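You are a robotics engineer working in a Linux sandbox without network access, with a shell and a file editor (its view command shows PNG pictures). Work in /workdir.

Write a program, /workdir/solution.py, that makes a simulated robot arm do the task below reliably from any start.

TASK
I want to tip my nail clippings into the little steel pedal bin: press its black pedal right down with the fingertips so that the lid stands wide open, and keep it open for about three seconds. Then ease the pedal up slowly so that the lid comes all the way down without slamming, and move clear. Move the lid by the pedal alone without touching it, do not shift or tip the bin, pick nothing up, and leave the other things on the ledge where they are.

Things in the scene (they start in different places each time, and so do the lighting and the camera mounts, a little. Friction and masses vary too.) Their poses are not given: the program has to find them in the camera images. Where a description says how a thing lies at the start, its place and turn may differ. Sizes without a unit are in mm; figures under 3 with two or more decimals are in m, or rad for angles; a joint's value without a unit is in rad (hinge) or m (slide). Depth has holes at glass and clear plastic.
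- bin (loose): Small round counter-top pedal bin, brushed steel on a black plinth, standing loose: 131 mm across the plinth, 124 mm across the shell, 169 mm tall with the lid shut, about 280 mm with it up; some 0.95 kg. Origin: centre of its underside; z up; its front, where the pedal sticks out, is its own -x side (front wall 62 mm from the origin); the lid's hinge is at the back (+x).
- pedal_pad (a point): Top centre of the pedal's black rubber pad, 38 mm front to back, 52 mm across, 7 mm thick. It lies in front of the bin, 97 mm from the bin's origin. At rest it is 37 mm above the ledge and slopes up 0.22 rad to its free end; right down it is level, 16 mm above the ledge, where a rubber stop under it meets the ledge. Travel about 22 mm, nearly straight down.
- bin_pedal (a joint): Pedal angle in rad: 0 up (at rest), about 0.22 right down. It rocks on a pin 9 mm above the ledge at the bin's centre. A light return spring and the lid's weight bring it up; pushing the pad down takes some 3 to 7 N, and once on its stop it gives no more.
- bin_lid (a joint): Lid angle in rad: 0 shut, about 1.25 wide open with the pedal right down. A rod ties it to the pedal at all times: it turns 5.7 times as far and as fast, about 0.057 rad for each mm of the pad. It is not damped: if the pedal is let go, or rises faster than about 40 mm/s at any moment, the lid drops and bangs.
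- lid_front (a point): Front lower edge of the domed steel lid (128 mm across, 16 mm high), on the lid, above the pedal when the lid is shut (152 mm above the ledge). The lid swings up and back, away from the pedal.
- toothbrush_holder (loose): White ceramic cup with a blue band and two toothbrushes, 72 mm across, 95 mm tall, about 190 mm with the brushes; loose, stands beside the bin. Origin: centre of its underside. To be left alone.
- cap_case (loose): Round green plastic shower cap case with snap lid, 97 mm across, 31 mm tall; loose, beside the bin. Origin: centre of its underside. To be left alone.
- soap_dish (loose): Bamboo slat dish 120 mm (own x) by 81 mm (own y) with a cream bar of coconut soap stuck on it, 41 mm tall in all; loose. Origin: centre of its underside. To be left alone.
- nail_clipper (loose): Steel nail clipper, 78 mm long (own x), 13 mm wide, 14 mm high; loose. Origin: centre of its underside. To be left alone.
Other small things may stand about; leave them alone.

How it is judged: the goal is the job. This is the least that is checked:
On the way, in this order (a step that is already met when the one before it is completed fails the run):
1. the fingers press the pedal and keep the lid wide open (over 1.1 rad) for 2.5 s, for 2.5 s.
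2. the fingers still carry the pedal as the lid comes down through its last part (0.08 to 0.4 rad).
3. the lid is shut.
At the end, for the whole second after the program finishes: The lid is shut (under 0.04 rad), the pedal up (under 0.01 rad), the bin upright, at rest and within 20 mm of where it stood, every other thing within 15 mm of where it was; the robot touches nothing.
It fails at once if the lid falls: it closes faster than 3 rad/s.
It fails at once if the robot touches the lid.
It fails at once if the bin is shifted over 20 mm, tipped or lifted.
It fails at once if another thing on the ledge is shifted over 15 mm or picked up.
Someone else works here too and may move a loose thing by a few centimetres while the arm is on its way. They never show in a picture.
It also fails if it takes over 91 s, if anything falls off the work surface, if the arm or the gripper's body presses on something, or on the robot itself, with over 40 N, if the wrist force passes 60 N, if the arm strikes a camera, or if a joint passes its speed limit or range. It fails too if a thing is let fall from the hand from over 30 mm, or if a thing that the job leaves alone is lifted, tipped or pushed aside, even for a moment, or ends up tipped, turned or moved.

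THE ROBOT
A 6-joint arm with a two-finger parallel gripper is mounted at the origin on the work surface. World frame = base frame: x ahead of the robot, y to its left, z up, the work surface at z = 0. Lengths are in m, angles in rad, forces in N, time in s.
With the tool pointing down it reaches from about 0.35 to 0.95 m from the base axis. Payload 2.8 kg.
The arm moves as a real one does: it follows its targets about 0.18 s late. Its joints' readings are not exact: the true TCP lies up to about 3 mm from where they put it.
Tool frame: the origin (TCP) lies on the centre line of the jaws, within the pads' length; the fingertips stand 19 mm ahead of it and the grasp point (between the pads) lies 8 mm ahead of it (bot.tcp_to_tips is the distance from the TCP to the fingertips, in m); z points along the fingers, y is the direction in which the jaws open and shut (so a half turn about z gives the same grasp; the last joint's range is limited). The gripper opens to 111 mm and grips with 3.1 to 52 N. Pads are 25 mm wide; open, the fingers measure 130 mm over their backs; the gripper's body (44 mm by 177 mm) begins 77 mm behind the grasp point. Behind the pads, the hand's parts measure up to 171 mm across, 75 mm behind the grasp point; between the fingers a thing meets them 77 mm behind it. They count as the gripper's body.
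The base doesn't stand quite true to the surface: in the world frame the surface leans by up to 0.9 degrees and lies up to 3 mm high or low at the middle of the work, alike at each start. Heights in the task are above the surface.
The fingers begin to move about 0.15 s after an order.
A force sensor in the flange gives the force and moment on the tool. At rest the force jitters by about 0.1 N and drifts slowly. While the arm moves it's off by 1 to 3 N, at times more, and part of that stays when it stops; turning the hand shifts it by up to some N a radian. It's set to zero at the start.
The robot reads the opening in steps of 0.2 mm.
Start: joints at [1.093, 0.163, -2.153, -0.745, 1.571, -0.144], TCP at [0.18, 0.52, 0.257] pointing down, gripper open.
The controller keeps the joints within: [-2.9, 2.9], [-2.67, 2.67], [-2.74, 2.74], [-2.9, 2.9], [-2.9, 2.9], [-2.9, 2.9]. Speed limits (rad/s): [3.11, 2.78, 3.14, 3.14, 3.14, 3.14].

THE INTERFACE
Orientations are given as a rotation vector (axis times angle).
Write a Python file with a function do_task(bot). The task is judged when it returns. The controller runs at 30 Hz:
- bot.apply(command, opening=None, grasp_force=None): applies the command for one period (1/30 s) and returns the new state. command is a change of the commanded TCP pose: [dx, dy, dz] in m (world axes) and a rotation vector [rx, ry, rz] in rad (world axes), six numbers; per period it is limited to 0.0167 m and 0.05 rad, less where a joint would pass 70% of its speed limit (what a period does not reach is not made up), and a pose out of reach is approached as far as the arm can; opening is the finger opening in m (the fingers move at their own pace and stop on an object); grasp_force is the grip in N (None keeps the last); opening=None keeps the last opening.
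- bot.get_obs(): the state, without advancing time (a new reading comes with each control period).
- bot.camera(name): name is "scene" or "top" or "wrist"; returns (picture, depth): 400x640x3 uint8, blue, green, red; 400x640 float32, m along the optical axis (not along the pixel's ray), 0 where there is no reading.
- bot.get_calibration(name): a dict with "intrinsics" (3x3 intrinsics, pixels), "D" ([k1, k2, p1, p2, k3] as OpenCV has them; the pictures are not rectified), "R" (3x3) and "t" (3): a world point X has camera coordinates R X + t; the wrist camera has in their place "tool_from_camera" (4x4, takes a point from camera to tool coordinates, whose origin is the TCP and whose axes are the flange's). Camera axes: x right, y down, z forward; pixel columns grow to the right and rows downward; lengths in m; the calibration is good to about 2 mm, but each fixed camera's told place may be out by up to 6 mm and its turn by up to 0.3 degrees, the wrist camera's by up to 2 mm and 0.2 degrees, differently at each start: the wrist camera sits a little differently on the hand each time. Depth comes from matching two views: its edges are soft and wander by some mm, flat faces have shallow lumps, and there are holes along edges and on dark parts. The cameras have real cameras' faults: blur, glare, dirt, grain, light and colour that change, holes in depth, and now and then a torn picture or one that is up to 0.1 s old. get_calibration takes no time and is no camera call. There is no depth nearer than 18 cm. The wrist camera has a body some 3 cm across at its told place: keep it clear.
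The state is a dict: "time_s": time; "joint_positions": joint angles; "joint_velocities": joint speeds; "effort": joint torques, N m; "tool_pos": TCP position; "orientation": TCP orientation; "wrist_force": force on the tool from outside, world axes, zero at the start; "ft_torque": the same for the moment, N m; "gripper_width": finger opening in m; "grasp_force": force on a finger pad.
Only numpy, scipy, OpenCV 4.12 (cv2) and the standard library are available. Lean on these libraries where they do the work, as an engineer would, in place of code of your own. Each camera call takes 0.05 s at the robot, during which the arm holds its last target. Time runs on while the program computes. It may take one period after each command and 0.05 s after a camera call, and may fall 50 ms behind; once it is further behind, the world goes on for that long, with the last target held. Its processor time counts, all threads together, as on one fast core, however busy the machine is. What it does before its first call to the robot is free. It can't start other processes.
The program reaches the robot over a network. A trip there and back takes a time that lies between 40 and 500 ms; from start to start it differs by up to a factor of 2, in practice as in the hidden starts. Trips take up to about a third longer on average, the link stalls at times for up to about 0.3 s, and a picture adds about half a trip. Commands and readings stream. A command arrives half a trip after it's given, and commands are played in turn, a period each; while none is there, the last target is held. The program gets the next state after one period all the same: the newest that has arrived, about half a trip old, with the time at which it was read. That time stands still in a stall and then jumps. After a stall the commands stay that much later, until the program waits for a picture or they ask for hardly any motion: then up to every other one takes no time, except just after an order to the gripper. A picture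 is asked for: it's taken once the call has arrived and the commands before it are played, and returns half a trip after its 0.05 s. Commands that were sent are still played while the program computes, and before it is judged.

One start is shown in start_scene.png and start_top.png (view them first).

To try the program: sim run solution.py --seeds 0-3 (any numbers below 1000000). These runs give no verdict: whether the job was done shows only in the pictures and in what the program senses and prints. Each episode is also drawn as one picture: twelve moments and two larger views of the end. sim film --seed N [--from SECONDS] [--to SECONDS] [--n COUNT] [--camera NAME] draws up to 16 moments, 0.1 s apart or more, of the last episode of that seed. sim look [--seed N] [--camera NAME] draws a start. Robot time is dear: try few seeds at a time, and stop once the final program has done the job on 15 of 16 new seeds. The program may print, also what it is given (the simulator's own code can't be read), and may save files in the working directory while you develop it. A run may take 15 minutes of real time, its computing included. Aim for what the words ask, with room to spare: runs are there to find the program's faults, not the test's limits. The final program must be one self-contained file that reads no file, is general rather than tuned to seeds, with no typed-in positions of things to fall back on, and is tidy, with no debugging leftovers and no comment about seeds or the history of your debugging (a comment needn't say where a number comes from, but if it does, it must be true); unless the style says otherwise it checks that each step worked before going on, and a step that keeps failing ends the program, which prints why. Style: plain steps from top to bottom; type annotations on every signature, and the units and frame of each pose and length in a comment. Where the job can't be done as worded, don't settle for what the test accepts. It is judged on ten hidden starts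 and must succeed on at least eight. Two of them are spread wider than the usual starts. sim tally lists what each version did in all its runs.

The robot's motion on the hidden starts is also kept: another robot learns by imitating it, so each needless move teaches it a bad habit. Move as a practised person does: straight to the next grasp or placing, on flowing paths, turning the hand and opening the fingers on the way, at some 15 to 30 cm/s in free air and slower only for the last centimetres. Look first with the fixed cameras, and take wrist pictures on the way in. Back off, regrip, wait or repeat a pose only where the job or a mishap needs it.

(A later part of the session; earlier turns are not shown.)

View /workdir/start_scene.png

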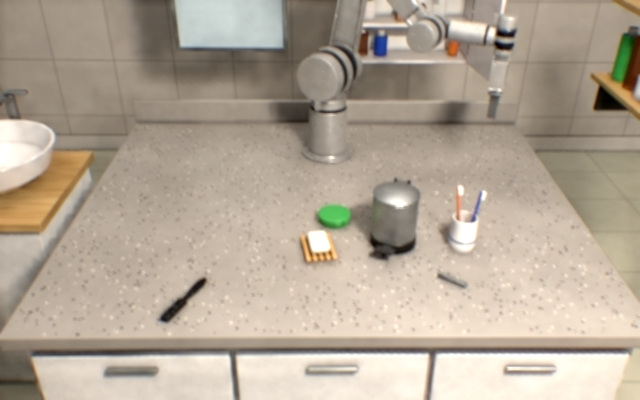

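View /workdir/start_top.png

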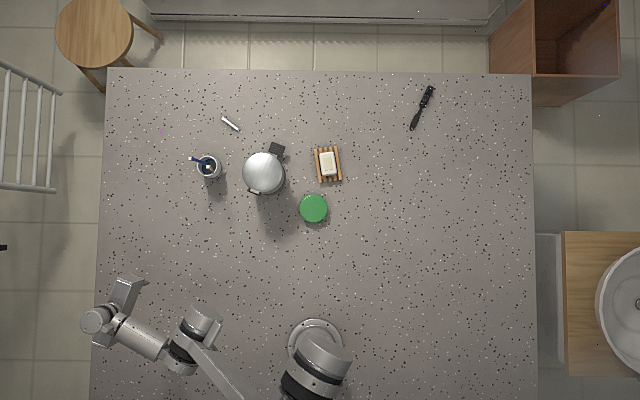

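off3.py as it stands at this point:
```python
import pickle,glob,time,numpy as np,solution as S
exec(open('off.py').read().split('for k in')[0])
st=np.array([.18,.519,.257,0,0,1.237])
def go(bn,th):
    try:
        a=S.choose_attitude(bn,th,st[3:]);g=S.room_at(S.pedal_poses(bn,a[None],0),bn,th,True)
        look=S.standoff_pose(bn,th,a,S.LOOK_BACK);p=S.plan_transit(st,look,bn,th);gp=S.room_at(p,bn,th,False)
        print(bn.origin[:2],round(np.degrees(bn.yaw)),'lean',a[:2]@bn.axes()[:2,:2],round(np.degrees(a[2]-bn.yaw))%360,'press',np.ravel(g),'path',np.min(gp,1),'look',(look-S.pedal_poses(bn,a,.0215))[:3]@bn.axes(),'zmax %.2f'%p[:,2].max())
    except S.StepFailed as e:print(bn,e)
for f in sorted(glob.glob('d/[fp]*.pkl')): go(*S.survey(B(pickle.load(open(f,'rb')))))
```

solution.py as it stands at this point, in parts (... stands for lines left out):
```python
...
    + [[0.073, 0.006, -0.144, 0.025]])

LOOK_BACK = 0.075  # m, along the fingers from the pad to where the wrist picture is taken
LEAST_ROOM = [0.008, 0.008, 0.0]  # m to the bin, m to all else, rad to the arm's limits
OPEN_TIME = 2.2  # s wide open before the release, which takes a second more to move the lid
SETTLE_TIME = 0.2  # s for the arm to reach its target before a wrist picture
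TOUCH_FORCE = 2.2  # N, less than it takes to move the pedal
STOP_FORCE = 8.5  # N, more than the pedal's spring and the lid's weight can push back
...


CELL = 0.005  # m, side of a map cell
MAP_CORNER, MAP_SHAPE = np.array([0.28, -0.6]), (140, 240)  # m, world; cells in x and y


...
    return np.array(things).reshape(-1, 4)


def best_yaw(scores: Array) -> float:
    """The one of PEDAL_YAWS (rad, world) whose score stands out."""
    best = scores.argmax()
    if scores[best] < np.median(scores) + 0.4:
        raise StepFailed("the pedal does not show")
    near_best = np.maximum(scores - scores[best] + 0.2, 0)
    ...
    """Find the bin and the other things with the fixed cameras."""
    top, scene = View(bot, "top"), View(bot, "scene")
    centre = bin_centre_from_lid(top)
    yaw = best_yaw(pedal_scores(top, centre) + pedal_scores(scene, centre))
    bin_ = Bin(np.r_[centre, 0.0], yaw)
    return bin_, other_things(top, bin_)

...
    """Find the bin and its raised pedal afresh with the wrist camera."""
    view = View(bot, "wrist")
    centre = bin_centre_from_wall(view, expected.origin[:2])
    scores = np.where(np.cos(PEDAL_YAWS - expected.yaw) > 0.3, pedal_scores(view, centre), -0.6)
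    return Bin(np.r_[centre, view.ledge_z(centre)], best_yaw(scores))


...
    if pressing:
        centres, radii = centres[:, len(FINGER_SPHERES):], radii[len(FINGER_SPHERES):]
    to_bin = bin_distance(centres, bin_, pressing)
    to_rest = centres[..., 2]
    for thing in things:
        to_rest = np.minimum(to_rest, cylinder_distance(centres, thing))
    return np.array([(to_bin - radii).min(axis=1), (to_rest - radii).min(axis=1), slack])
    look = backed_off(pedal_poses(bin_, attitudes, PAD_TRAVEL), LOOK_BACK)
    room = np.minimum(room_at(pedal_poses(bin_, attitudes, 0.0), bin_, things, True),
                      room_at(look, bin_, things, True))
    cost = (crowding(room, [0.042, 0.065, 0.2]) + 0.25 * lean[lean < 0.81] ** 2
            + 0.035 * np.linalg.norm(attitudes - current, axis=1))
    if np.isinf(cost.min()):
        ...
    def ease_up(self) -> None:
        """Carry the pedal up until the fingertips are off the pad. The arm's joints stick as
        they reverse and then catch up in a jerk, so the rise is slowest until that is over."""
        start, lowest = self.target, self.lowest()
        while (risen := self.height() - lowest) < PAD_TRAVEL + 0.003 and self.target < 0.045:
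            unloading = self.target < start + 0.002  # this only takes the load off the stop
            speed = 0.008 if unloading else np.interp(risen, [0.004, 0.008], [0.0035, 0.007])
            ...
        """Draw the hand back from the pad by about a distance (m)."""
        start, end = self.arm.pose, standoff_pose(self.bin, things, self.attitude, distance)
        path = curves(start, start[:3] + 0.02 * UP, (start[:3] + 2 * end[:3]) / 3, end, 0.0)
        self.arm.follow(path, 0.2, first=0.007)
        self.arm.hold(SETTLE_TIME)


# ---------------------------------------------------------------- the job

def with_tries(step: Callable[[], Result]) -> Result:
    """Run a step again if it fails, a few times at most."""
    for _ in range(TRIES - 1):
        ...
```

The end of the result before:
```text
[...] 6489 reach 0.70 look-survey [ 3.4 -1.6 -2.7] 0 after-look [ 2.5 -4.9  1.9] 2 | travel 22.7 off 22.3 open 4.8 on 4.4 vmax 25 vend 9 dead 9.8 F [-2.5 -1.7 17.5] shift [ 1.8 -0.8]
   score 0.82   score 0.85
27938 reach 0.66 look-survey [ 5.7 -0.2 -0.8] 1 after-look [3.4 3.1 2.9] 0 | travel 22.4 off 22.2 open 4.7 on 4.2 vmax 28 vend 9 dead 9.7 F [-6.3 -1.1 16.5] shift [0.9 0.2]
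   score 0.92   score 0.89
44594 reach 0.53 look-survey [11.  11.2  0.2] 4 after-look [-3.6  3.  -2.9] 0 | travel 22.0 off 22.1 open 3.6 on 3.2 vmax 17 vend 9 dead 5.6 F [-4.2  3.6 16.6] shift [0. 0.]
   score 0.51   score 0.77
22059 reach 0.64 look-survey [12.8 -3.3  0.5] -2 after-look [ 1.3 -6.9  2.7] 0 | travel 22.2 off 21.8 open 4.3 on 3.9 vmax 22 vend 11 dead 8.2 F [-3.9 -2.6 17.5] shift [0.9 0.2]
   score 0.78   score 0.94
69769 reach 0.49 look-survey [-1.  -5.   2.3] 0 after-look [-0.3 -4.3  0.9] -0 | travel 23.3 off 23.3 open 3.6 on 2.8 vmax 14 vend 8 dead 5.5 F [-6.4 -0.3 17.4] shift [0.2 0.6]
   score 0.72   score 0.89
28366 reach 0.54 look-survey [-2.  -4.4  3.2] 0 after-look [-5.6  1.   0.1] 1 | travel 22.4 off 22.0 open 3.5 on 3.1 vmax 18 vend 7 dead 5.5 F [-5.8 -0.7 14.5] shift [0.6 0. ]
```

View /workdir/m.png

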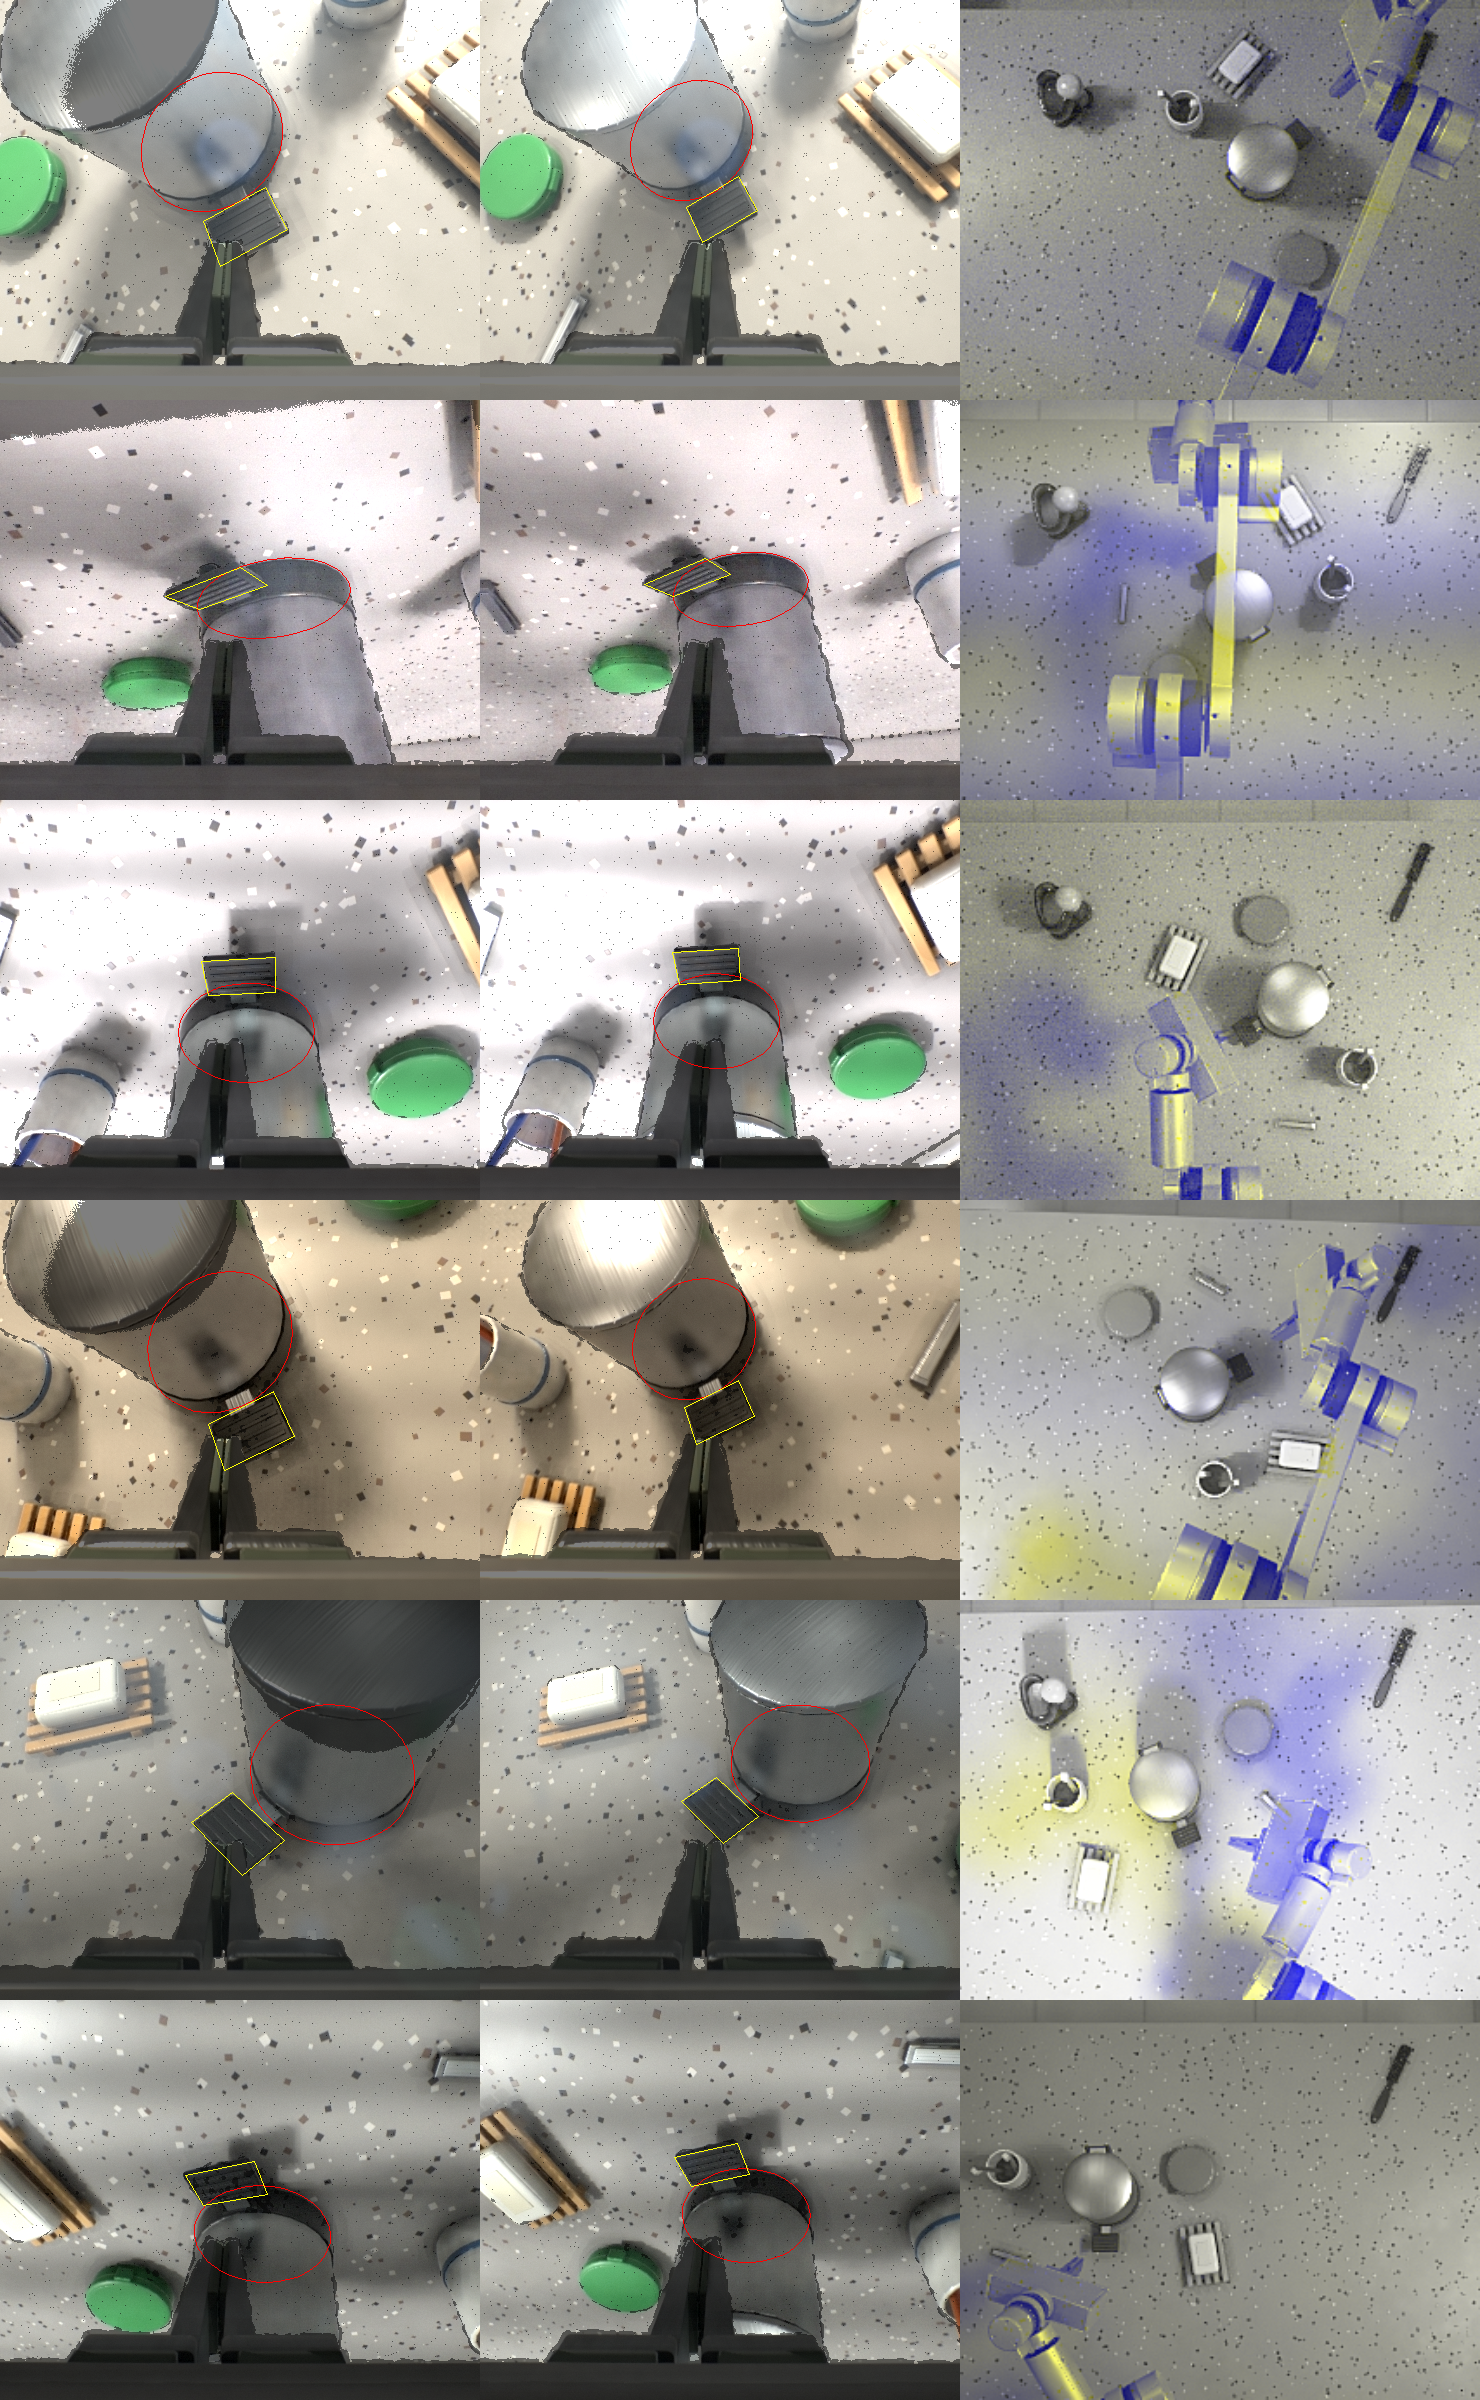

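```bash
cd /workdir; python3 - <<'E'
s=open('solution.py').read()
def rep(a,b):
    global s
    assert s.count(a)==1,a
    s=s.replace(a,b)
def cut(a,b,new=''):
    global s
    i=s.index(a);j=s.index(b,i) if b else len(s);s=s[:i]+new+s[j:]
rep("np.array([0.28, -0.6]), (140, 240)","np.array([0.2, -0.6]), (160, 240)")
rep("SETTLE_TIME = 0.2","SETTLE_TIME = 0.3")
rep("    to_rest = centres[..., 2]\n","    to_rest = centres[..., 2] - 0.015  # flat things do not show in depth\n")
rep("[0.042, 0.065, 0.2]","[0.042, 0.06, 0.2]")
rep('''def best_yaw(scores: Array) -> float:
    """The one of PEDAL_YAWS (rad, world) whose score stands out."""''','''def best_yaw(scores: Array, least: float) -> float:
    """The pedal's yaw (rad, world) at the peak of the scores, which must reach the least score."""''')
rep("np.median(scores) + 0.4","least")
rep("    yaw = best_yaw(pedal_scores(top, centre) + pedal_scores(scene, centre))\n    bin_ = Bin(np.r_[centre, 0.0], yaw)",
    "    scores = pedal_scores(top, centre) + pedal_scores(scene, centre)\n    bin_ = Bin(np.r_[centre, 0.0], best_yaw(scores, np.median(scores) + 0.4))")
rep("pedal_scores(view, centre), -0.6)","pedal_scores(view, centre), -2.0)")
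rep("best_yaw(scores))","best_yaw(scores, -0.1))")
rep("""        start, lowest = self.target, self.lowest()
""","""        if len(self.track) == 1:  # the press never began
            return
        start, lowest = self.target, self.lowest()
""")
rep("        self.arm.follow(path, 0.2, first=0.007)\n        self.arm.hold(SETTLE_TIME)","        self.arm.follow(path, 0.2, first=0.007, most_force=np.inf)")
cut("def with_tries",None,'''def with_tries(step: Callable[..., Result], *arguments: Any) -> Result:
    """Run a step, and again if it fails, a few times at most."""
    for _ in range(TRIES - 1):
        try:
            return step(*arguments)
        except StepFailed as failure:
            print(f"Trying again: {failure}.")
    return step(*arguments)


def go_to_pedal(arm: Arm, bin_: Bin, things: Array) -> tuple[Bin, Array]:
    """Bring the hand before the pedal and look again, as the bin may have been moved.
    Returns the bin as it stands now and the hand attitude for pressing."""
    distance = LOOK_BACK
    for _ in range(TRIES):
        attitude = choose_attitude(bin_, things, arm.pose[3:])
        standoff = standoff_pose(bin_, things, attitude, distance)
        if np.linalg.norm(standoff - arm.pose) > 0.01:
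            arm.follow(plan_transit(arm.pose, standoff, bin_, things), 0.3)
        arm.hold(SETTLE_TIME)
        try:
            bin_ = with_tries(look_closely, arm.bot, bin_)
        except StepFailed as failure:
            print(f"Looking from further back: {failure}.")
            distance += 0.06
            continue
        if np.all(room_at(pedal_poses(bin_, attitude[None], 0.0), bin_, things, True).T > LEAST_ROOM):
            return bin_, attitude
        print("Placing the hand anew: the bin is not where it was.")
    raise StepFailed("the hand cannot be lined up with the pedal")


def work_the_bin(bot: Any) -> None:
    arm = Arm(bot)

    # 1. Find the bin, its pedal and the other things with the fixed cameras.
    bin_, things = with_tries(survey, bot)

    for tries_left in reversed(range(TRIES)):
        # 2. Go to the pedal, shutting the fingers and turning the hand on the way.
        bin_, attitude = go_to_pedal(arm, bin_, things)

        # 3. Press it right down and keep the lid open; after a mishap, let go gently and retry.
        pedal = Pedal(arm, bin_, attitude)
        try:
            pedal.press()
            pedal.keep_open()
            break
        except StepFailed as failure:
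            pedal.ease_up()
            pedal.leave(things, LOOK_BACK)
            if not tries_left:
                raise
            print(f"Trying again: {failure}.")

    # 4. Let the lid down and move clear.
    pedal.ease_up()
    pedal.leave(things, CLEAR_BACK)

    # 5. Check that the pedal is up, which means that the lid is shut, and the bin in its place.
    arm.hold(SETTLE_TIME)
    shift = np.linalg.norm(with_tries(look_closely, bot, bin_).origin[:2] - bin_.origin[:2])  # m
    if shift > 0.015:
        raise StepFailed(f"the bin stands {shift * 1000:.0f} mm from where it stood")
    print("Done: the lid was held open and is shut again.")


def do_task(bot: Any) -> None:
    try:
        work_the_bin(bot)
    except StepFailed as failure:
        print(f"Stopped: {failure}.")
''')
rep("LEAST_ROOM = [","CLEAR_BACK = 0.15  # m, along the fingers from the pad to where the hand ends\nLEAST_ROOM = [")
open('solution.py','w').write(s)
E
cat >> off3.py <<'E'
for r in (.45,.49,.66,.70,.73):
  for yaw in ((150,165,180,-165,-150) if r<.6 else (-30,-15,0,15,30,45)): go(S.Bin(np.array([r,0,0]),np.radians(yaw)),np.zeros((0,4)))
E
python3 off3.py | cut -c1-140; cat solution.py
```

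```text
[0.555 0.144] -124 lean [0.6 0.2] 210 press [0.042 0.058 0.224] path [0.063 0.061 0.101] look [0.05  0.017 0.073] zmax 0.28
[0.579 0.052] -61 lean [ 0.6 -0. ] 165 press [0.041 0.058 0.571] path [0.051 0.082 0.305] look [0.051 0.    0.075] zmax 0.27
[ 0.561 -0.019] 30 lean [ 0.7 -0.3] 345 press [0.042 0.052 0.35 ] path [0.053 0.078 0.225] look [ 0.047 -0.02   0.055] zmax 0.26
[0.602 0.217] 178 lean [ 0.4 -0.2] 345 press [0.039 0.068 0.32 ] path [0.059 0.13  0.165] look [ 0.046 -0.023  0.109] zmax 0.26
[0.577 0.001] 156 lean [ 0.4 -0.4] 330 press [0.038 0.06  0.24 ] path [0.059 0.107 0.145] look [ 0.04  -0.04   0.089] zmax 0.26
[0.617 0.024] -165 lean [0.5 0.5] 225 press [0.038 0.054 0.254] path [0.055 0.091 0.097] look [0.041 0.041 0.069] zmax 0.27
[ 0.571 -0.082] 101 lean [ 0.4 -0. ] 0 press [0.039 0.071 0.433] path [0.057 0.132 0.402] look [0.047 0.    0.111] zmax 0.26
[ 0.566 -0.125] 119 lean [ 0.4 -0. ] 0 press [0.039 0.066 0.294] path [0.057 0.132 0.131] look [ 0.047 -0.     0.111] zmax 0.26
[0.591 0.005] -13 lean [ 0.7 -0. ] 0 press [0.045 0.062 0.311] path [0.055 0.058 0.145] look [ 0.048 -0.     0.058] zmax 0.29
[0.567 0.175] -11 lean [ 0.6 -0.2] 150 press [0.04  0.058 0.319] path [0.057 0.052 0.291] look [ 0.05  -0.017  0.073] zmax 0.27
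[ 0.487 -0.045] -31 lean [ 0.6 -0.2] 150 press [0.035 0.058 0.261] path [0.052 0.057 0.233] look [ 0.05  -0.017  0.073] zmax 0.27
[0.545 0.097] 69 lean [0.4 0.4] 30 press [0.036 0.06  0.641] path [0.059 0.037 0.544] look [0.04  0.04  0.089] zmax 0.30
[ 0.62  -0.053] -48 lean [ 0.6 -0. ] 165 press [0.041 0.058 0.329] path [0.053 0.098 0.285] look [0.051 0.    0.075] zmax 0.30
[0.583 0.1  ] -158 lean [0.4 0.6] 225 press [0.033 0.052 0.202] path [0.056 0.091 0.101] look [0.033 0.049 0.068] zmax 0.29
[0.528 0.202] -48 lean [0.4 0.2] 15 press [0.039 0.068 0.597] path [0.059 0.119 0.491] look [0.046 0.023 0.109] zmax 0.28
[0.648 0.088] -48 lean [0.4 0.2] 15 press [0.039 0.068 0.426] path [0.058 0.13  0.3  ] look [0.046 0.023 0.109] zmax 0.28
[0.522 0.   ] 161 lean [ 0.3 -0.6] 315 press [0.028 0.036 0.129] path [0.058 0.069 0.163] look [ 0.029 -0.058  0.083] zmax 0.26
[ 0.554 -0.016] -174 lean [0.4 0.7] 240 press [0.026 0.047 0.111] path [0.056 0.086 0.097] look [0.032 0.056 0.063] zmax 0.32
[ 0.529 -0.029] 141 lean [ 0.5 -0.4] 315 press [0.033 0.054 0.193] path [0.057 0.095 0.166] look [ 0.042 -0.034  0.073] zmax 0.26
[0.524 0.038] -135 lean [0.6 0.4] 210 press [0.048 0.058 0.187] path [0.058 0.037 0.089] look [0.041 0.027 0.057] zmax 0.30
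[0.571 0.04 ] 71 lean [0.4 0.2] 0 press [0.038 0.061 0.686] path [0.058 0.084 0.544] look [0.046 0.023 0.109] zmax 0.26
[ 0.649 -0.045] 120 lean [ 0.4 -0. ] 0 press [0.039 0.066 0.53 ] path [0.057 0.132 0.363] look [ 0.047 -0.     0.111] zmax 0.26
[0.45 0.  ] 150 lean [ 0.3 -0.7] 315 press [0.032 0.042 0.105] path [0.061 0.1   0.306] look [ 0.028 -0.067  0.076] zmax 0.26
[0.45 0.  ] 165 lean [ 0.1 -0.8] 315 press [0.024 0.026 0.08 ] path [0.062 0.118 0.363] look [ 0.012 -0.097  0.094] zmax 0.26
[0.45 0.  ] 180 lean [0.  0.8] 45 press [0.018 0.021 0.025] path [0.058 0.129 0.096] look [-0.     0.108  0.105] zmax 0.31
[0.45 0.  ] -165 lean [0.1 0.8] 45 press [0.024 0.026 0.152] path [0.062 0.118 0.107] look [0.012 0.097 0.094] zmax 0.31
[0.45 0.  ] -150 lean [0.4 0.7] 225 press [0.039 0.043 0.136] path [0.054 0.087 0.121] look [0.032 0.056 0.063] zmax 0.32
[0.49 0.  ] 150 lean [ 0.4 -0.6] 315 press [0.035 0.052 0.12 ] path [0.057 0.091 0.205] look [ 0.033 -0.049  0.068] zmax 0.26
[0.49 0.  ] 165 lean [ 0.3 -0.7] 315 press [0.032 0.042 0.054] path [0.061 0.1   0.113] look [ 0.028 -0.067  0.076] zmax 0.26
[0.49 0.  ] 180 lean [ 0.1 -0.8] 315 press [0.024 0.026 0.053] path [0.062 0.118 0.161] look [ 0.012 -0.097  0.094] zmax 0.26
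[0.49 0.  ] -165 lean [0.2 0.7] 45 press [0.026 0.039 0.115] path [0.054 0.114 0.106] look [0.022 0.077 0.09 ] zmax 0.31
[0.49 0.  ] -150 lean [0.4 0.6] 225 press [0.033 0.052 0.149] path [0.052 0.091 0.114] look [0.033 0.049 0.068] zmax 0.29
[0.66 0.  ] -30 lean [ 0.6 -0.2] 150 press [0.044 0.058 0.323] path [0.054 0.096 0.176] look [ 0.05  -0.017  0.073] zmax 0.29
[0.66 0.  ] -15 lean [ 0.5 -0.6] 135 press [0.04  0.053 0.26 ] path [0.054 0.087 0.189] look [ 0.04  -0.049  0.064] zmax 0.29
[0.66 0.  ] 0 lean [ 0.4 -0.7] 120 press [0.025 0.055 0.285] path [0.054 0.086 0.134] look [ 0.032 -0.056  0.063] zmax 0.29
[0.66 0.  ] 15 lean [ 0.6 -0.1] 15 press [0.019 0.052 0.224] path [0.051 0.085 0.067] look [ 0.042 -0.007  0.062] zmax 0.26
[0.66 0.  ] 30 lean [0.1 0.5] 15 press [0.017 0.041 0.555] path [0.065 0.179 0.544] look [0.017 0.086 0.158] zmax 0.26
[0.66 0.  ] 45 lean [0.4 0.7] 45 press [0.039 0.043 0.54 ] path [0.062 0.087 0.544] look [0.032 0.056 0.063] zmax 0.26
[0.7 0. ] -30 lean [ 0.5 -0.4] 150 press [0.037 0.059 0.322] path [0.053 0.095 0.242] look [ 0.042 -0.034  0.073] zmax 0.31
[0.7 0. ] -15 lean [ 0.5 -0.5] 135 press [0.032 0.062 0.248] path [0.052 0.091 0.109] look [ 0.041 -0.041  0.069] zmax 0.31
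[0.7 0. ] 0 lean [ 0.4 -0.7] 120 press [0.025 0.055 0.2  ] path [0.048 0.075 0.066] look [ 0.027 -0.047  0.052] zmax 0.30
[0.7 0. ] 15 lean [-0.   0.6] 30 press [0.014 0.033 0.479] path [0.059 0.171 0.497] look [-0.     0.102  0.149] zmax 0.26
[0.7 0. ] 30 lean [0.1 0.6] 30 press [0.021 0.037 0.496] path [0.061 0.158 0.531] look [0.015 0.093 0.136] zmax 0.26
[0.7 0. ] 45 lean [0.3 0.6] 30 press [0.035 0.041 0.503] path [0.055 0.106 0.531] look [0.029 0.058 0.083] zmax 0.26
[0.73 0.  ] -30 lean [ 0.5 -0.4] 150 press [0.037 0.059 0.266] path [0.053 0.095 0.168] look [ 0.042 -0.034  0.073] zmax 0.31
[0.73 0.  ] -15 lean [ 0.4 -0.7] 135 press [0.036 0.043 0.23 ] path [0.051 0.087 0.121] look [ 0.032 -0.056  0.063] zmax 0.30
[0.73 0.  ] 0 lean [ 0.3 -0.7] 120 press [0.009 0.052 0.197] path [0.044 0.077 0.092] look [ 0.02  -0.048  0.055] zmax 0.30
[0.73 0.  ] 15 lean [-0.   0.6] 30 press [0.014 0.033 0.432] path [0.059 0.171 0.453] look [-0.     0.102  0.149] zmax 0.26
[0.73 0.  ] 30 lean [0.1 0.6] 30 press [0.021 0.037 0.45 ] path [0.061 0.158 0.489] look [0.015 0.093 0.136] zmax 0.26
[0.73 0.  ] 45 lean [0.3 0.6] 30 press [0.037 0.041 0.458] path [0.055 0.106 0.488] look [0.029 0.058 0.083] zmax 0.26
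"""Open a pedal bin by its pedal, hold it open, and let the lid down gently.

Units are m, rad, N and s. Frames:
  world: the robot's base frame, x ahead, y left, z up.
  bin:   origin at the centre of its underside, x out along the pedal, z up.
  tool:  origin at the TCP, z along the fingers, y along the jaws' travel.
A hand attitude is (lean_x, lean_y, yaw) in rad: the hand points down, is turned by yaw about
world z, and its top is then leaned towards the world direction (lean_x, lean_y) by that
vector's length. A hand pose is six numbers: the TCP (m, world) and the attitude.
"""
from dataclasses import dataclass
from typing import Any, Callable, TypeVar

import cv2
import numpy as np
from scipy.interpolate import CubicHermiteSpline, CubicSpline
from scipy.optimize import least_squares
from scipy.spatial.transform import Rotation

Array = np.ndarray
Result = TypeVar("Result")
PERIOD = 1 / 30  # s
UP = np.array([0.0, 0.0, 1.0])  # world

# The bin (m and rad, bin frame).
SHELL_RADIUS, PLINTH_RADIUS, LID_RADIUS, BIN_HEIGHT = 0.062, 0.066, 0.064, 0.169
HINGE_X, HINGE_Z, LID_OPEN = -0.066, 0.157, 1.25
PAD_X, PAD_Z, PAD_SLOPE = 0.097, 0.037, 0.22  # the top centre of the pad at rest
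PIN_Z = 0.009  # the pedal's pivot, on the bin's axis
PRESS_X, DOWN_Z = 0.103, 0.016  # the place on the pad that is pressed, when right down
PAD_TRAVEL = 0.022

# The arm's links (m).
SHOULDER_Z, UPPER_ARM, FOREARM, WRIST_LINK = 0.2974, 0.4162, 0.3506, 0.2191
WRIST_OFFSET, WRIST_TO_TCP = 0.0791, 0.2128
# The shut fingertips (m, tool frame): half sizes of their end face, and their place along z.
TIP_HALF, TIP_Z = np.array([0.0125, 0.007, 0.0]), 0.019
# Spheres round the hand: x, y, z, radius (m, tool frame).
FINGER_SPHERES = np.array([[0, 0, z, 0.015] for z in (0.01, -0.02, -0.05)])
HAND_SPHERES = np.array(
    [[0, y, z, 0.028] for y in (-0.07, -0.035, 0, 0.035, 0.07) for z in (-0.087, -0.118, -0.15)]
    + [[0, 0, z, 0.036] for z in (-0.18, -0.215, -0.25)]
    + [[0.073, 0.006, -0.144, 0.025]])

LOOK_BACK = 0.075  # m, along the fingers from the pad to where the wrist picture is taken
CLEAR_BACK = 0.15  # m, along the fingers from the pad to where the hand ends
LEAST_ROOM = [0.008, 0.008, 0.0]  # m to the bin, m to all else, rad to the arm's limits
OPEN_TIME = 2.2  # s wide open before the release, which takes a second more to move the lid
SETTLE_TIME = 0.3  # s for the arm to reach its target before a wrist picture
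TOUCH_FORCE = 2.2  # N, less than it takes to move the pedal
STOP_FORCE = 8.5  # N, more than the pedal's spring and the lid's weight can push back
ABOVE_PAD = PAD_TRAVEL + 0.009  # m over the right-down position, where the press begins
TRIES = 3


class StepFailed(Exception):
    """A step did not work; the message says why."""


@dataclass
class Bin:
    origin: Array  # m, world
    yaw: float  # rad, world direction in which the pedal sticks out

    def axes(self) -> Array:
        """Rotation matrix from the bin frame to the world."""
        return Rotation.from_euler("z", self.yaw).as_matrix()

    def to_world(self, points: Array) -> Array:
        """Points (m) from the bin frame to the world."""
        return points @ self.axes().T + self.origin


def pad_points(along: Array, across: Array) -> Array:
    """Points (m, bin frame) on the top of the pad at rest, given in m from its centre."""
    return np.stack(np.broadcast_arrays(PAD_X + along * np.cos(PAD_SLOPE), across,
                                        PAD_Z + along * np.sin(PAD_SLOPE)), -1).reshape(-1, 3)


# ---------------------------------------------------------------- seeing

class View:
    """One depth picture, as world points and their heights above the ledge."""

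    def __init__(self, bot: Any, name: str) -> None:
        calibration = bot.get_calibration(name)
        depth = bot.camera(name)[1]
        self.matrix, self.distortion = calibration["intrinsics"], calibration["D"]
        if name == "wrist":
            state = bot.get_obs()
            tool = Rotation.from_rotvec(state["orientation"]).as_matrix()
            mount = calibration["tool_from_camera"]
            self.axes = tool @ mount[:3, :3]  # camera to world
            self.eye = state["tool_pos"] + tool @ mount[:3, 3]  # m, world
        else:
            self.axes = calibration["R"].T
            self.eye = -self.axes @ calibration["t"]
        rays = cv2.initInverseRectificationMap(
            self.matrix, self.distortion, None, np.eye(3), depth.shape[::-1], cv2.CV_32FC2)[0]
        depth = np.where(depth > 0, depth, np.nan)
        self.points = np.dstack([rays * depth[..., None], depth]) @ self.axes.T + self.eye
        self.plane = self.fit_ledge()
        self.height = self.points[..., 2] - self.ledge_z(self.points)  # m, NaN in holes

    def fit_ledge(self) -> Array:
        """The ledge as z = a x + b y + c (m, world)."""
        x, y, z = self.points[::4, ::4].reshape(-1, 3).T
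        near = (x > 0.2) & (x < 0.9) & (np.abs(y) < 0.5) & (np.abs(z) < 0.03)
        if near.sum() < 300:
            raise StepFailed("the ledge does not show in the picture")
        terms, z = np.c_[x, y, np.ones_like(x)][near], z[near]
        plane = np.array([0.0, 0.0, np.median(z)])
        for tolerance in (0.015, 0.008, 0.005, 0.004):  # m
            flat = np.abs(terms @ plane - z) < tolerance
            plane = np.linalg.lstsq(terms[flat], z[flat], rcond=None)[0]
        return plane

    def ledge_z(self, points: Array) -> Array:
        """World z (m) of the ledge under world points."""
        return points[..., :2] @ self.plane[:2] + self.plane[2]

    def layer(self, low: float, high: float) -> Array:
        """x, y (m, world) and height of the points between two heights (m) above the ledge."""
        chosen = (self.height > low) & (self.height < high)
        return np.c_[self.points[chosen][:, :2], self.height[chosen]]

    def seen_at(self, points: Array) -> Array:
        """The world points (m) seen on the sight lines through given ones; NaN if none."""
        local = (points.reshape(-1, 3) - self.eye) @ self.axes
        pixels = cv2.projectPoints(local, np.zeros(3), np.zeros(3), self.matrix, self.distortion)[0]
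        column, row = np.rint(pixels[:, 0]).astype(int).T
        rows, columns = self.height.shape
        inside = (row >= 0) & (row < rows) & (column >= 0) & (column < columns)
        seen = np.full(local.shape, np.nan)
        seen[inside] = self.points[row[inside], column[inside]]
        return seen.reshape(points.shape)

    def solidity(self, points: Array, band: float) -> Array:
        """+1 where a surface is seen at a world point, falling to -1 where the sight line goes
        on for band (m) beyond it; 0 where the point is hidden or depth has a hole."""
        beyond = (np.linalg.norm(self.seen_at(points) - self.eye, axis=-1)
                  - np.linalg.norm(points - self.eye, axis=-1))
        return np.where(beyond > -band, 1 - 2 * np.clip(np.abs(beyond) / band, 0, 1)
                        * np.where(beyond > 0, 1, 0.5), 0.0)


CELL = 0.005  # m, side of a map cell
MAP_CORNER, MAP_SHAPE = np.array([0.2, -0.6]), (160, 240)  # m, world; cells in x and y


def height_map(points: Array) -> Array:
    """Greatest height (m) in each map cell of points given as x, y (m, world) and height."""
    cells = np.floor((points[:, :2] - MAP_CORNER) / CELL).astype(int)
    inside = np.all((cells >= 0) & (cells < MAP_SHAPE), axis=1)
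    heights = np.zeros(MAP_SHAPE, np.float32)
    np.maximum.at(heights, tuple(cells[inside].T), points[inside, 2])
    return heights


def cell_centres(cells: Array) -> Array:
    """World x, y (m) of map cells."""
    return MAP_CORNER + (np.asarray(cells) + 0.5) * CELL


def bin_centre_from_lid(view: View) -> Array:
    """The bin's x, y (m, world), from the disc of its shut lid in a fixed camera."""
    occupied = (height_map(view.layer(0.148, 0.185)) > 0).astype(np.float32)
    disc = cv2.circle(np.zeros((27, 27), np.float32), (13, 13), round(LID_RADIUS / CELL), 1, -1)
    filled = cv2.filter2D(occupied, -1, disc / disc.sum())
    if filled.max() < 0.45:
        raise StepFailed("the bin's lid does not show")
    return cell_centres(np.argwhere(filled > filled.max() - 0.02)).mean(axis=0)


def bin_centre_from_wall(view: View, expected: Array) -> Array:
    """The bin's x, y (m, world), from the arc of its shell near the expected x, y."""
    wall = view.layer(0.055, 0.14)
    wall = wall[np.linalg.norm(wall[:, :2] - expected, axis=1) < 0.14]
    if len(wall) < 300:
        raise StepFailed("the bin's wall does not show in the wrist picture")
    wall = wall[::len(wall) // 1500 + 1, :2]
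    offsets = np.arange(-0.072, 0.073, 0.006)
    centres = expected + np.stack(np.meshgrid(offsets, offsets), -1).reshape(-1, 2)
    misses = np.linalg.norm(wall[::5] - centres[:, None], axis=-1) - SHELL_RADIUS
< truncated lines 235-374 >
...sing: bool) -> Array:
    """Three rows for hand poses: least gap (m) to the bin, to all else, and joint slack (rad)."""
    centres, radii, slack = arm_model(poses)
    if pressing:
        centres, radii = centres[:, len(FINGER_SPHERES):], radii[len(FINGER_SPHERES):]
    to_bin = bin_distance(centres, bin_, pressing)
    to_rest = centres[..., 2] - 0.015  # flat things do not show in depth
    for thing in things:
        to_rest = np.minimum(to_rest, cylinder_distance(centres, thing))
    return np.array([(to_bin - radii).min(axis=1), (to_rest - radii).min(axis=1), slack])


def crowding(room: Array, wanted: list[float]) -> Array:
    """Cost of having less room than wanted (m, m, rad); infinite if there is too little."""
    shortfall = np.maximum(1 - room.T / wanted, 0)
    return np.where(np.all(room.T > LEAST_ROOM, axis=1), shortfall ** 2 @ [1.0, 1.0, 0.5], np.inf)


def pedal_poses(bin_: Bin, attitudes: Array, height: float) -> Array:
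    """Hand poses that put the fingertips' lowest part on the arc that the pad travels,
    at a height (m) over its right-down position."""
    tool = rotation_of(attitudes).as_matrix()
    normal = bin_.axes() @ [-np.sin(PAD_SLOPE / 2), 0.0, np.cos(PAD_SLOPE / 2)]
    rise = normal @ tool  # of the tool's axes off the half-pressed pad
    corner = -TIP_HALF * np.clip(rise / 0.1, -1, 1) + [0.0, 0.0, TIP_Z]  # m, tool
    out = np.sqrt(PRESS_X ** 2 + (DOWN_Z - PIN_Z) ** 2 - (DOWN_Z + height - PIN_Z) ** 2)
    place = bin_.to_world(np.array([out, 0.0, DOWN_Z + height]))
    return np.concatenate([place - np.einsum("...ij,...j->...i", tool, corner), attitudes], -1)


def backed_off(poses: Array, distance: Array | float) -> Array:
    """Hand poses drawn back along the fingers by a distance (m)."""
    fingers = rotation_of(poses[..., 3:]).as_matrix()[..., 2]
    return np.concatenate([poses[..., :3] - distance * fingers, poses[..., 3:]], axis=-1)


def choose_attitude(bin_: Bin, things: Array, current: Array) -> Array:
    """The hand attitude for pressing: roomy first, then upright and near the current one."""
    grid = np.meshgrid(np.arange(0.0, 0.81, 0.1), np.arange(-0.8, 0.81, 0.1),
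                       np.radians(np.arange(-180, 180, 15)))
    outward, sideways, yaw = (values.ravel() for values in grid)
    lean = np.hypot(outward, sideways)
    bearing = np.arctan2(bin_.origin[1], bin_.origin[0])
    yaw = (bin_.yaw + yaw - bearing + np.pi) % (2 * np.pi) - np.pi + bearing
    attitudes = np.c_[np.c_[outward, sideways] @ bin_.axes()[:2, :2].T, yaw][lean < 0.81]
    look = backed_off(pedal_poses(bin_, attitudes, PAD_TRAVEL), LOOK_BACK)
    room = np.minimum(room_at(pedal_poses(bin_, attitudes, 0.0), bin_, things, True),
                      room_at(look, bin_, things, True))
    cost = (crowding(room, [0.042, 0.06, 0.2]) + 0.25 * lean[lean < 0.81] ** 2
            + 0.035 * np.linalg.norm(attitudes - current, axis=1))
    if np.isinf(cost.min()):
        raise StepFailed("there is no room for the hand at the pedal")
    return attitudes[cost.argmin()]


def standoff_pose(bin_: Bin, things: Array, attitude: Array, distance: float) -> Array:
    """A hand pose aimed at the pad from about a distance (m), with room for things to move."""
    back, out = (values.reshape(-1, 1) for values in np.meshgrid(
        LOOK_BACK + np.arange(0, 0.11, 0.015), [0.0, 0.01, 0.02, 0.03]))  # m
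    poses = backed_off(np.tile(pedal_poses(bin_, attitude, PAD_TRAVEL), (len(back), 1)), back)
    poses[:, :3] += out * bin_.axes()[:, 0]
    cost = crowding(room_at(poses, bin_, things, False), [0.06, 0.06, 0.1])
    return poses[(cost + 0.5 * np.abs(back[:, 0] - distance) + 2.0 * out[:, 0]).argmin()]


def curves(start: Array, first: Array, second: Array, end: Array, early: Array | float) -> Array:
    """Cubic Bezier paths of hand poses, one for each row of control points (m, world).
    The hand turns on the way: mostly at first if early is 1, mostly at last if it is -1."""
    t = np.linspace(0, 1, 25)[:, None]
    places = ((1 - t) ** 3 * start[:3] + 3 * t * (1 - t) ** 2 * first[..., None, :]
              + 3 * t * t * (1 - t) * second[..., None, :] + t ** 3 * end[:3])
    turned = t + np.asarray(early)[..., None] * t * (1 - t)
    return np.concatenate([places, start[3:] + (end[3:] - start[3:]) * turned], axis=-1)


def plan_transit(start: Array, end: Array, bin_: Bin, things: Array) -> Array:
    """The shortest arc of hand poses from start to end that keeps well clear of everything."""
    lift, bow, drop, out, early = (values.reshape(-1, 1) for values in np.meshgrid(
        [0.0, 0.06, 0.12], [0.0, 0.25], [0.05, 0.11, 0.19, 0.3], [0.0, 0.07], [0.9, 0.0, -0.9]))
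    on_the_way = start[:3] + (end[:3] - start[:3]) * [0.4, 0.4, 0.0]
    first = on_the_way + lift * UP + bow * on_the_way * [1, 1, 0]
    second = end[:3] + drop * UP + out * bin_.axes()[:, 0]
    paths = curves(start, first, second, end, early)
    room = room_at(paths.reshape(-1, 6), bin_, things, False)
    cost = (np.linalg.norm(np.diff(paths[..., :3], axis=1), axis=-1).sum(axis=1) - 0.01 * early[:, 0]
            + crowding(room, [0.055, 0.055, 0.1]).reshape(len(paths), -1).sum(axis=1))
    if np.isinf(cost.min()):
        raise StepFailed("there is no clear way to the pedal")
    return paths[cost.argmin()]


# ---------------------------------------------------------------- moving

class Arm:
    """Sends hand poses to the robot, fingers shut, and keeps the last one sent."""

    def __init__(self, bot: Any) -> None:
        self.bot = bot
        self.state = bot.get_obs()
        tool = Rotation.from_rotvec(self.state["orientation"]).as_matrix()
        self.pose = np.r_[self.state["tool_pos"], -tool[:2, 2], np.arctan2(tool[1, 0], tool[0, 0])]
        self.forces = [self.state["wrist_force"]]  # N, world, one for each period

    def step(self, pose: Array) -> None:
        """Command a hand pose for one period."""
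        turn = (rotation_of(pose[3:]) * rotation_of(self.pose[3:]).inv()).as_rotvec()
        self.state = self.bot.apply(np.r_[pose[:3] - self.pose[:3], turn], 0.0, 25.0)
        self.pose = pose
        self.forces.append(self.state["wrist_force"])

    def force(self, periods: int) -> Array:
        """The median force (N, world) on the tool over the last periods."""
        return np.median(self.forces[-periods:], axis=0)

    def hold(self, seconds: float) -> None:
        for _ in range(round(seconds / PERIOD)):
            self.step(self.pose)

    def follow(self, path: Array, peak: float, first: float = 0.0, last: float = 0.0,
               most_force: float = 25.0) -> None:
        """Run smoothly along hand poses, with peak, first and last speeds in m/s;
        stop if the force on the tool changes by more than most_force (N)."""
        strides = np.linalg.norm(np.diff(path, axis=0) * [1, 1, 1, 0.2, 0.2, 0.2], axis=1)
        travelled = np.r_[0, np.cumsum(strides)]  # m, a turn of 1 rad counting as 0.2 m
        count = int(np.ceil(max(1.5 * travelled[-1] / peak, 0.6) / PERIOD))
        progress = CubicHermiteSpline([0, count * PERIOD], [0, travelled[-1]], [first, last])
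        before = self.force(3)
        for pose in CubicSpline(travelled, path)(progress(np.arange(1, count + 1) * PERIOD)):
            self.step(pose)
            if np.linalg.norm(self.force(3) - before) > most_force:
                raise StepFailed("the hand met something on its way")


class Pedal:
    """The fingertips' work on the pedal. Heights are in m over the pad's right-down position,
    as the wrist camera gave it."""

    def __init__(self, arm: Arm, bin_: Bin, attitude: Array) -> None:
        self.arm, self.bin, self.attitude = arm, bin_, attitude
        self.target = ABOVE_PAD  # commanded height
        self.trim = np.zeros(6)  # added to the commanded hand pose
        self.track = [(0.0, ABOVE_PAD)]  # times (s) and heights reached
        self.touch_height: float | None = None  # height at first contact
        self.touch_offset = np.zeros(2)  # off_arc() at first contact

    def height(self) -> float:
        """The height at which the arm reports the fingertips."""
        return self.arm.state["tool_pos"][2] - pedal_poses(self.bin, self.attitude, 0.0)[2]

    def lowest(self) -> float:
        return min(height for _, height in self.track)

    def off_arc(self) -> Array:
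        """How far (m, world x and y) the arm reports the fingertips off the pad's arc."""
        on_arc = pedal_poses(self.bin, self.attitude, min(self.height(), ABOVE_PAD))
        return self.arm.state["tool_pos"][:2] - on_arc[:2]

    def move(self, speed: float, steer: bool = False) -> None:
        """Follow the pad's arc for one period at an upward speed (m/s). The rubber grips, so the
        bin goes wherever the fingertips stray; steering brings them back to where they touched."""
        self.target += speed * PERIOD
        if steer and self.touch_height is not None:
            stray = self.off_arc() - self.touch_offset
            self.trim[:2] = np.clip(self.trim[:2] - 1.0 * PERIOD * stray, -0.005, 0.005)
        self.arm.step(pedal_poses(self.bin, self.attitude, self.target) + self.trim)
        self.track.append((self.arm.state["time_s"], self.height()))

    def press(self) -> None:
        """Come down on the pad and push it onto its stop."""
        start, end = self.arm.pose, pedal_poses(self.bin, self.attitude, ABOVE_PAD)
        path = curves(start, (2 * start[:3] + end[:3]) / 3, end[:3] + 0.025 * UP, end, 0.5)
        self.arm.follow(path, 0.16, last=0.015, most_force=9.0)
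        unloaded = self.arm.force(25)[2]
        stop = 0.002  # the height at which the stop is expected
        while (push := self.arm.force(3)[2] - unloaded) < STOP_FORCE:
            if self.touch_height is None and push > TOUCH_FORCE and self.height() < ABOVE_PAD:
                self.touch_height, self.touch_offset = self.height(), self.off_arc()
                stop = np.clip(self.touch_height - PAD_TRAVEL, -0.004, 0.006)
            if self.touch_height is None and self.height() < 0.008:
                raise StepFailed("the fingertips missed the pedal")
            if self.target < -0.013:
                raise StepFailed("the pedal met no stop")
            to_go = self.target - stop
            self.move(-np.interp(to_go, [0.0, 0.005], [0.0025, 0.015]), steer=to_go > 0)
        if self.height() > 0.007:
            raise StepFailed("the fingertips were stopped before the pedal was right down")

    def keep_open(self) -> None:
        """Stay on the stop until the lid has been wide open for long enough."""
        wide_open = self.lowest() + 0.0025  # the lid is over 1.1 rad below this height
        since = next(time for time, height in self.track if height < wide_open)
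        while self.arm.state["time_s"] < since + OPEN_TIME:
            self.move(0.0)
        if self.height() > wide_open:
            raise StepFailed("the pedal did not stay down")

    def ease_up(self) -> None:
        """Carry the pedal up until the fingertips are off the pad. The arm's joints stick as
        they reverse and then catch up in a jerk, so the rise is slowest until that is over."""
        if len(self.track) == 1:  # the press never began
            return
        start, lowest = self.target, self.lowest()
        while (risen := self.height() - lowest) < PAD_TRAVEL + 0.003 and self.target < 0.045:
            unloading = self.target < start + 0.002  # this only takes the load off the stop
            speed = 0.008 if unloading else np.interp(risen, [0.004, 0.008], [0.0035, 0.007])
            self.move(speed, steer=risen > 0.002)

    def leave(self, things: Array, distance: float) -> None:
        """Draw the hand back from the pad by about a distance (m)."""
        start, end = self.arm.pose, standoff_pose(self.bin, things, self.attitude, distance)
        path = curves(start, start[:3] + 0.02 * UP, (start[:3] + 2 * end[:3]) / 3, end, 0.0)
        self.arm.follow(path, 0.2, first=0.007, most_force=np.inf)


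# ---------------------------------------------------------------- the job

def with_tries(step: Callable[..., Result], *arguments: Any) -> Result:
    """Run a step, and again if it fails, a few times at most."""
    for _ in range(TRIES - 1):
        try:
            return step(*arguments)
        except StepFailed as failure:
            print(f"Trying again: {failure}.")
    return step(*arguments)


def go_to_pedal(arm: Arm, bin_: Bin, things: Array) -> tuple[Bin, Array]:
    """Bring the hand before the pedal and look again, as the bin may have been moved.
    Returns the bin as it stands now and the hand attitude for pressing."""
    distance = LOOK_BACK
    for _ in range(TRIES):
        attitude = choose_attitude(bin_, things, arm.pose[3:])
        standoff = standoff_pose(bin_, things, attitude, distance)
        if np.linalg.norm(standoff - arm.pose) > 0.01:
            arm.follow(plan_transit(arm.pose, standoff, bin_, things), 0.3)
        arm.hold(SETTLE_TIME)
        try:
            bin_ = with_tries(look_closely, arm.bot, bin_)
        except StepFailed as failure:
            print(f"Looking from further back: {failure}.")
            distance += 0.06
            continue
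        if np.all(room_at(pedal_poses(bin_, attitude[None], 0.0), bin_, things, True).T > LEAST_ROOM):
            return bin_, attitude
        print("Placing the hand anew: the bin is not where it was.")
    raise StepFailed("the hand cannot be lined up with the pedal")


def work_the_bin(bot: Any) -> None:
    arm = Arm(bot)

    # 1. Find the bin, its pedal and the other things with the fixed cameras.
    bin_, things = with_tries(survey, bot)

    for tries_left in reversed(range(TRIES)):
        # 2. Go to the pedal, shutting the fingers and turning the hand on the way.
        bin_, attitude = go_to_pedal(arm, bin_, things)

        # 3. Press it right down and keep the lid open; after a mishap, let go gently and retry.
        pedal = Pedal(arm, bin_, attitude)
        try:
            pedal.press()
            pedal.keep_open()
            break
        except StepFailed as failure:
            pedal.ease_up()
            pedal.leave(things, LOOK_BACK)
            if not tries_left:
                raise
            print(f"Trying again: {failure}.")

    # 4. Let the lid down and move clear.
    pedal.ease_up()
    pedal.leave(things, CLEAR_BACK)

    # 5. Check that the pedal is up, which means that the lid is shut, and the bin in its place.
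    arm.hold(SETTLE_TIME)
    shift = np.linalg.norm(with_tries(look_closely, bot, bin_).origin[:2] - bin_.origin[:2])  # m
    if shift > 0.015:
        raise StepFailed(f"the bin stands {shift * 1000:.0f} mm from where it stood")
    print("Done: the lid was held open and is shut again.")


def do_task(bot: Any) -> None:
    try:
        work_the_bin(bot)
    except StepFailed as failure:
        print(f"Stopped: {failure}.")
```

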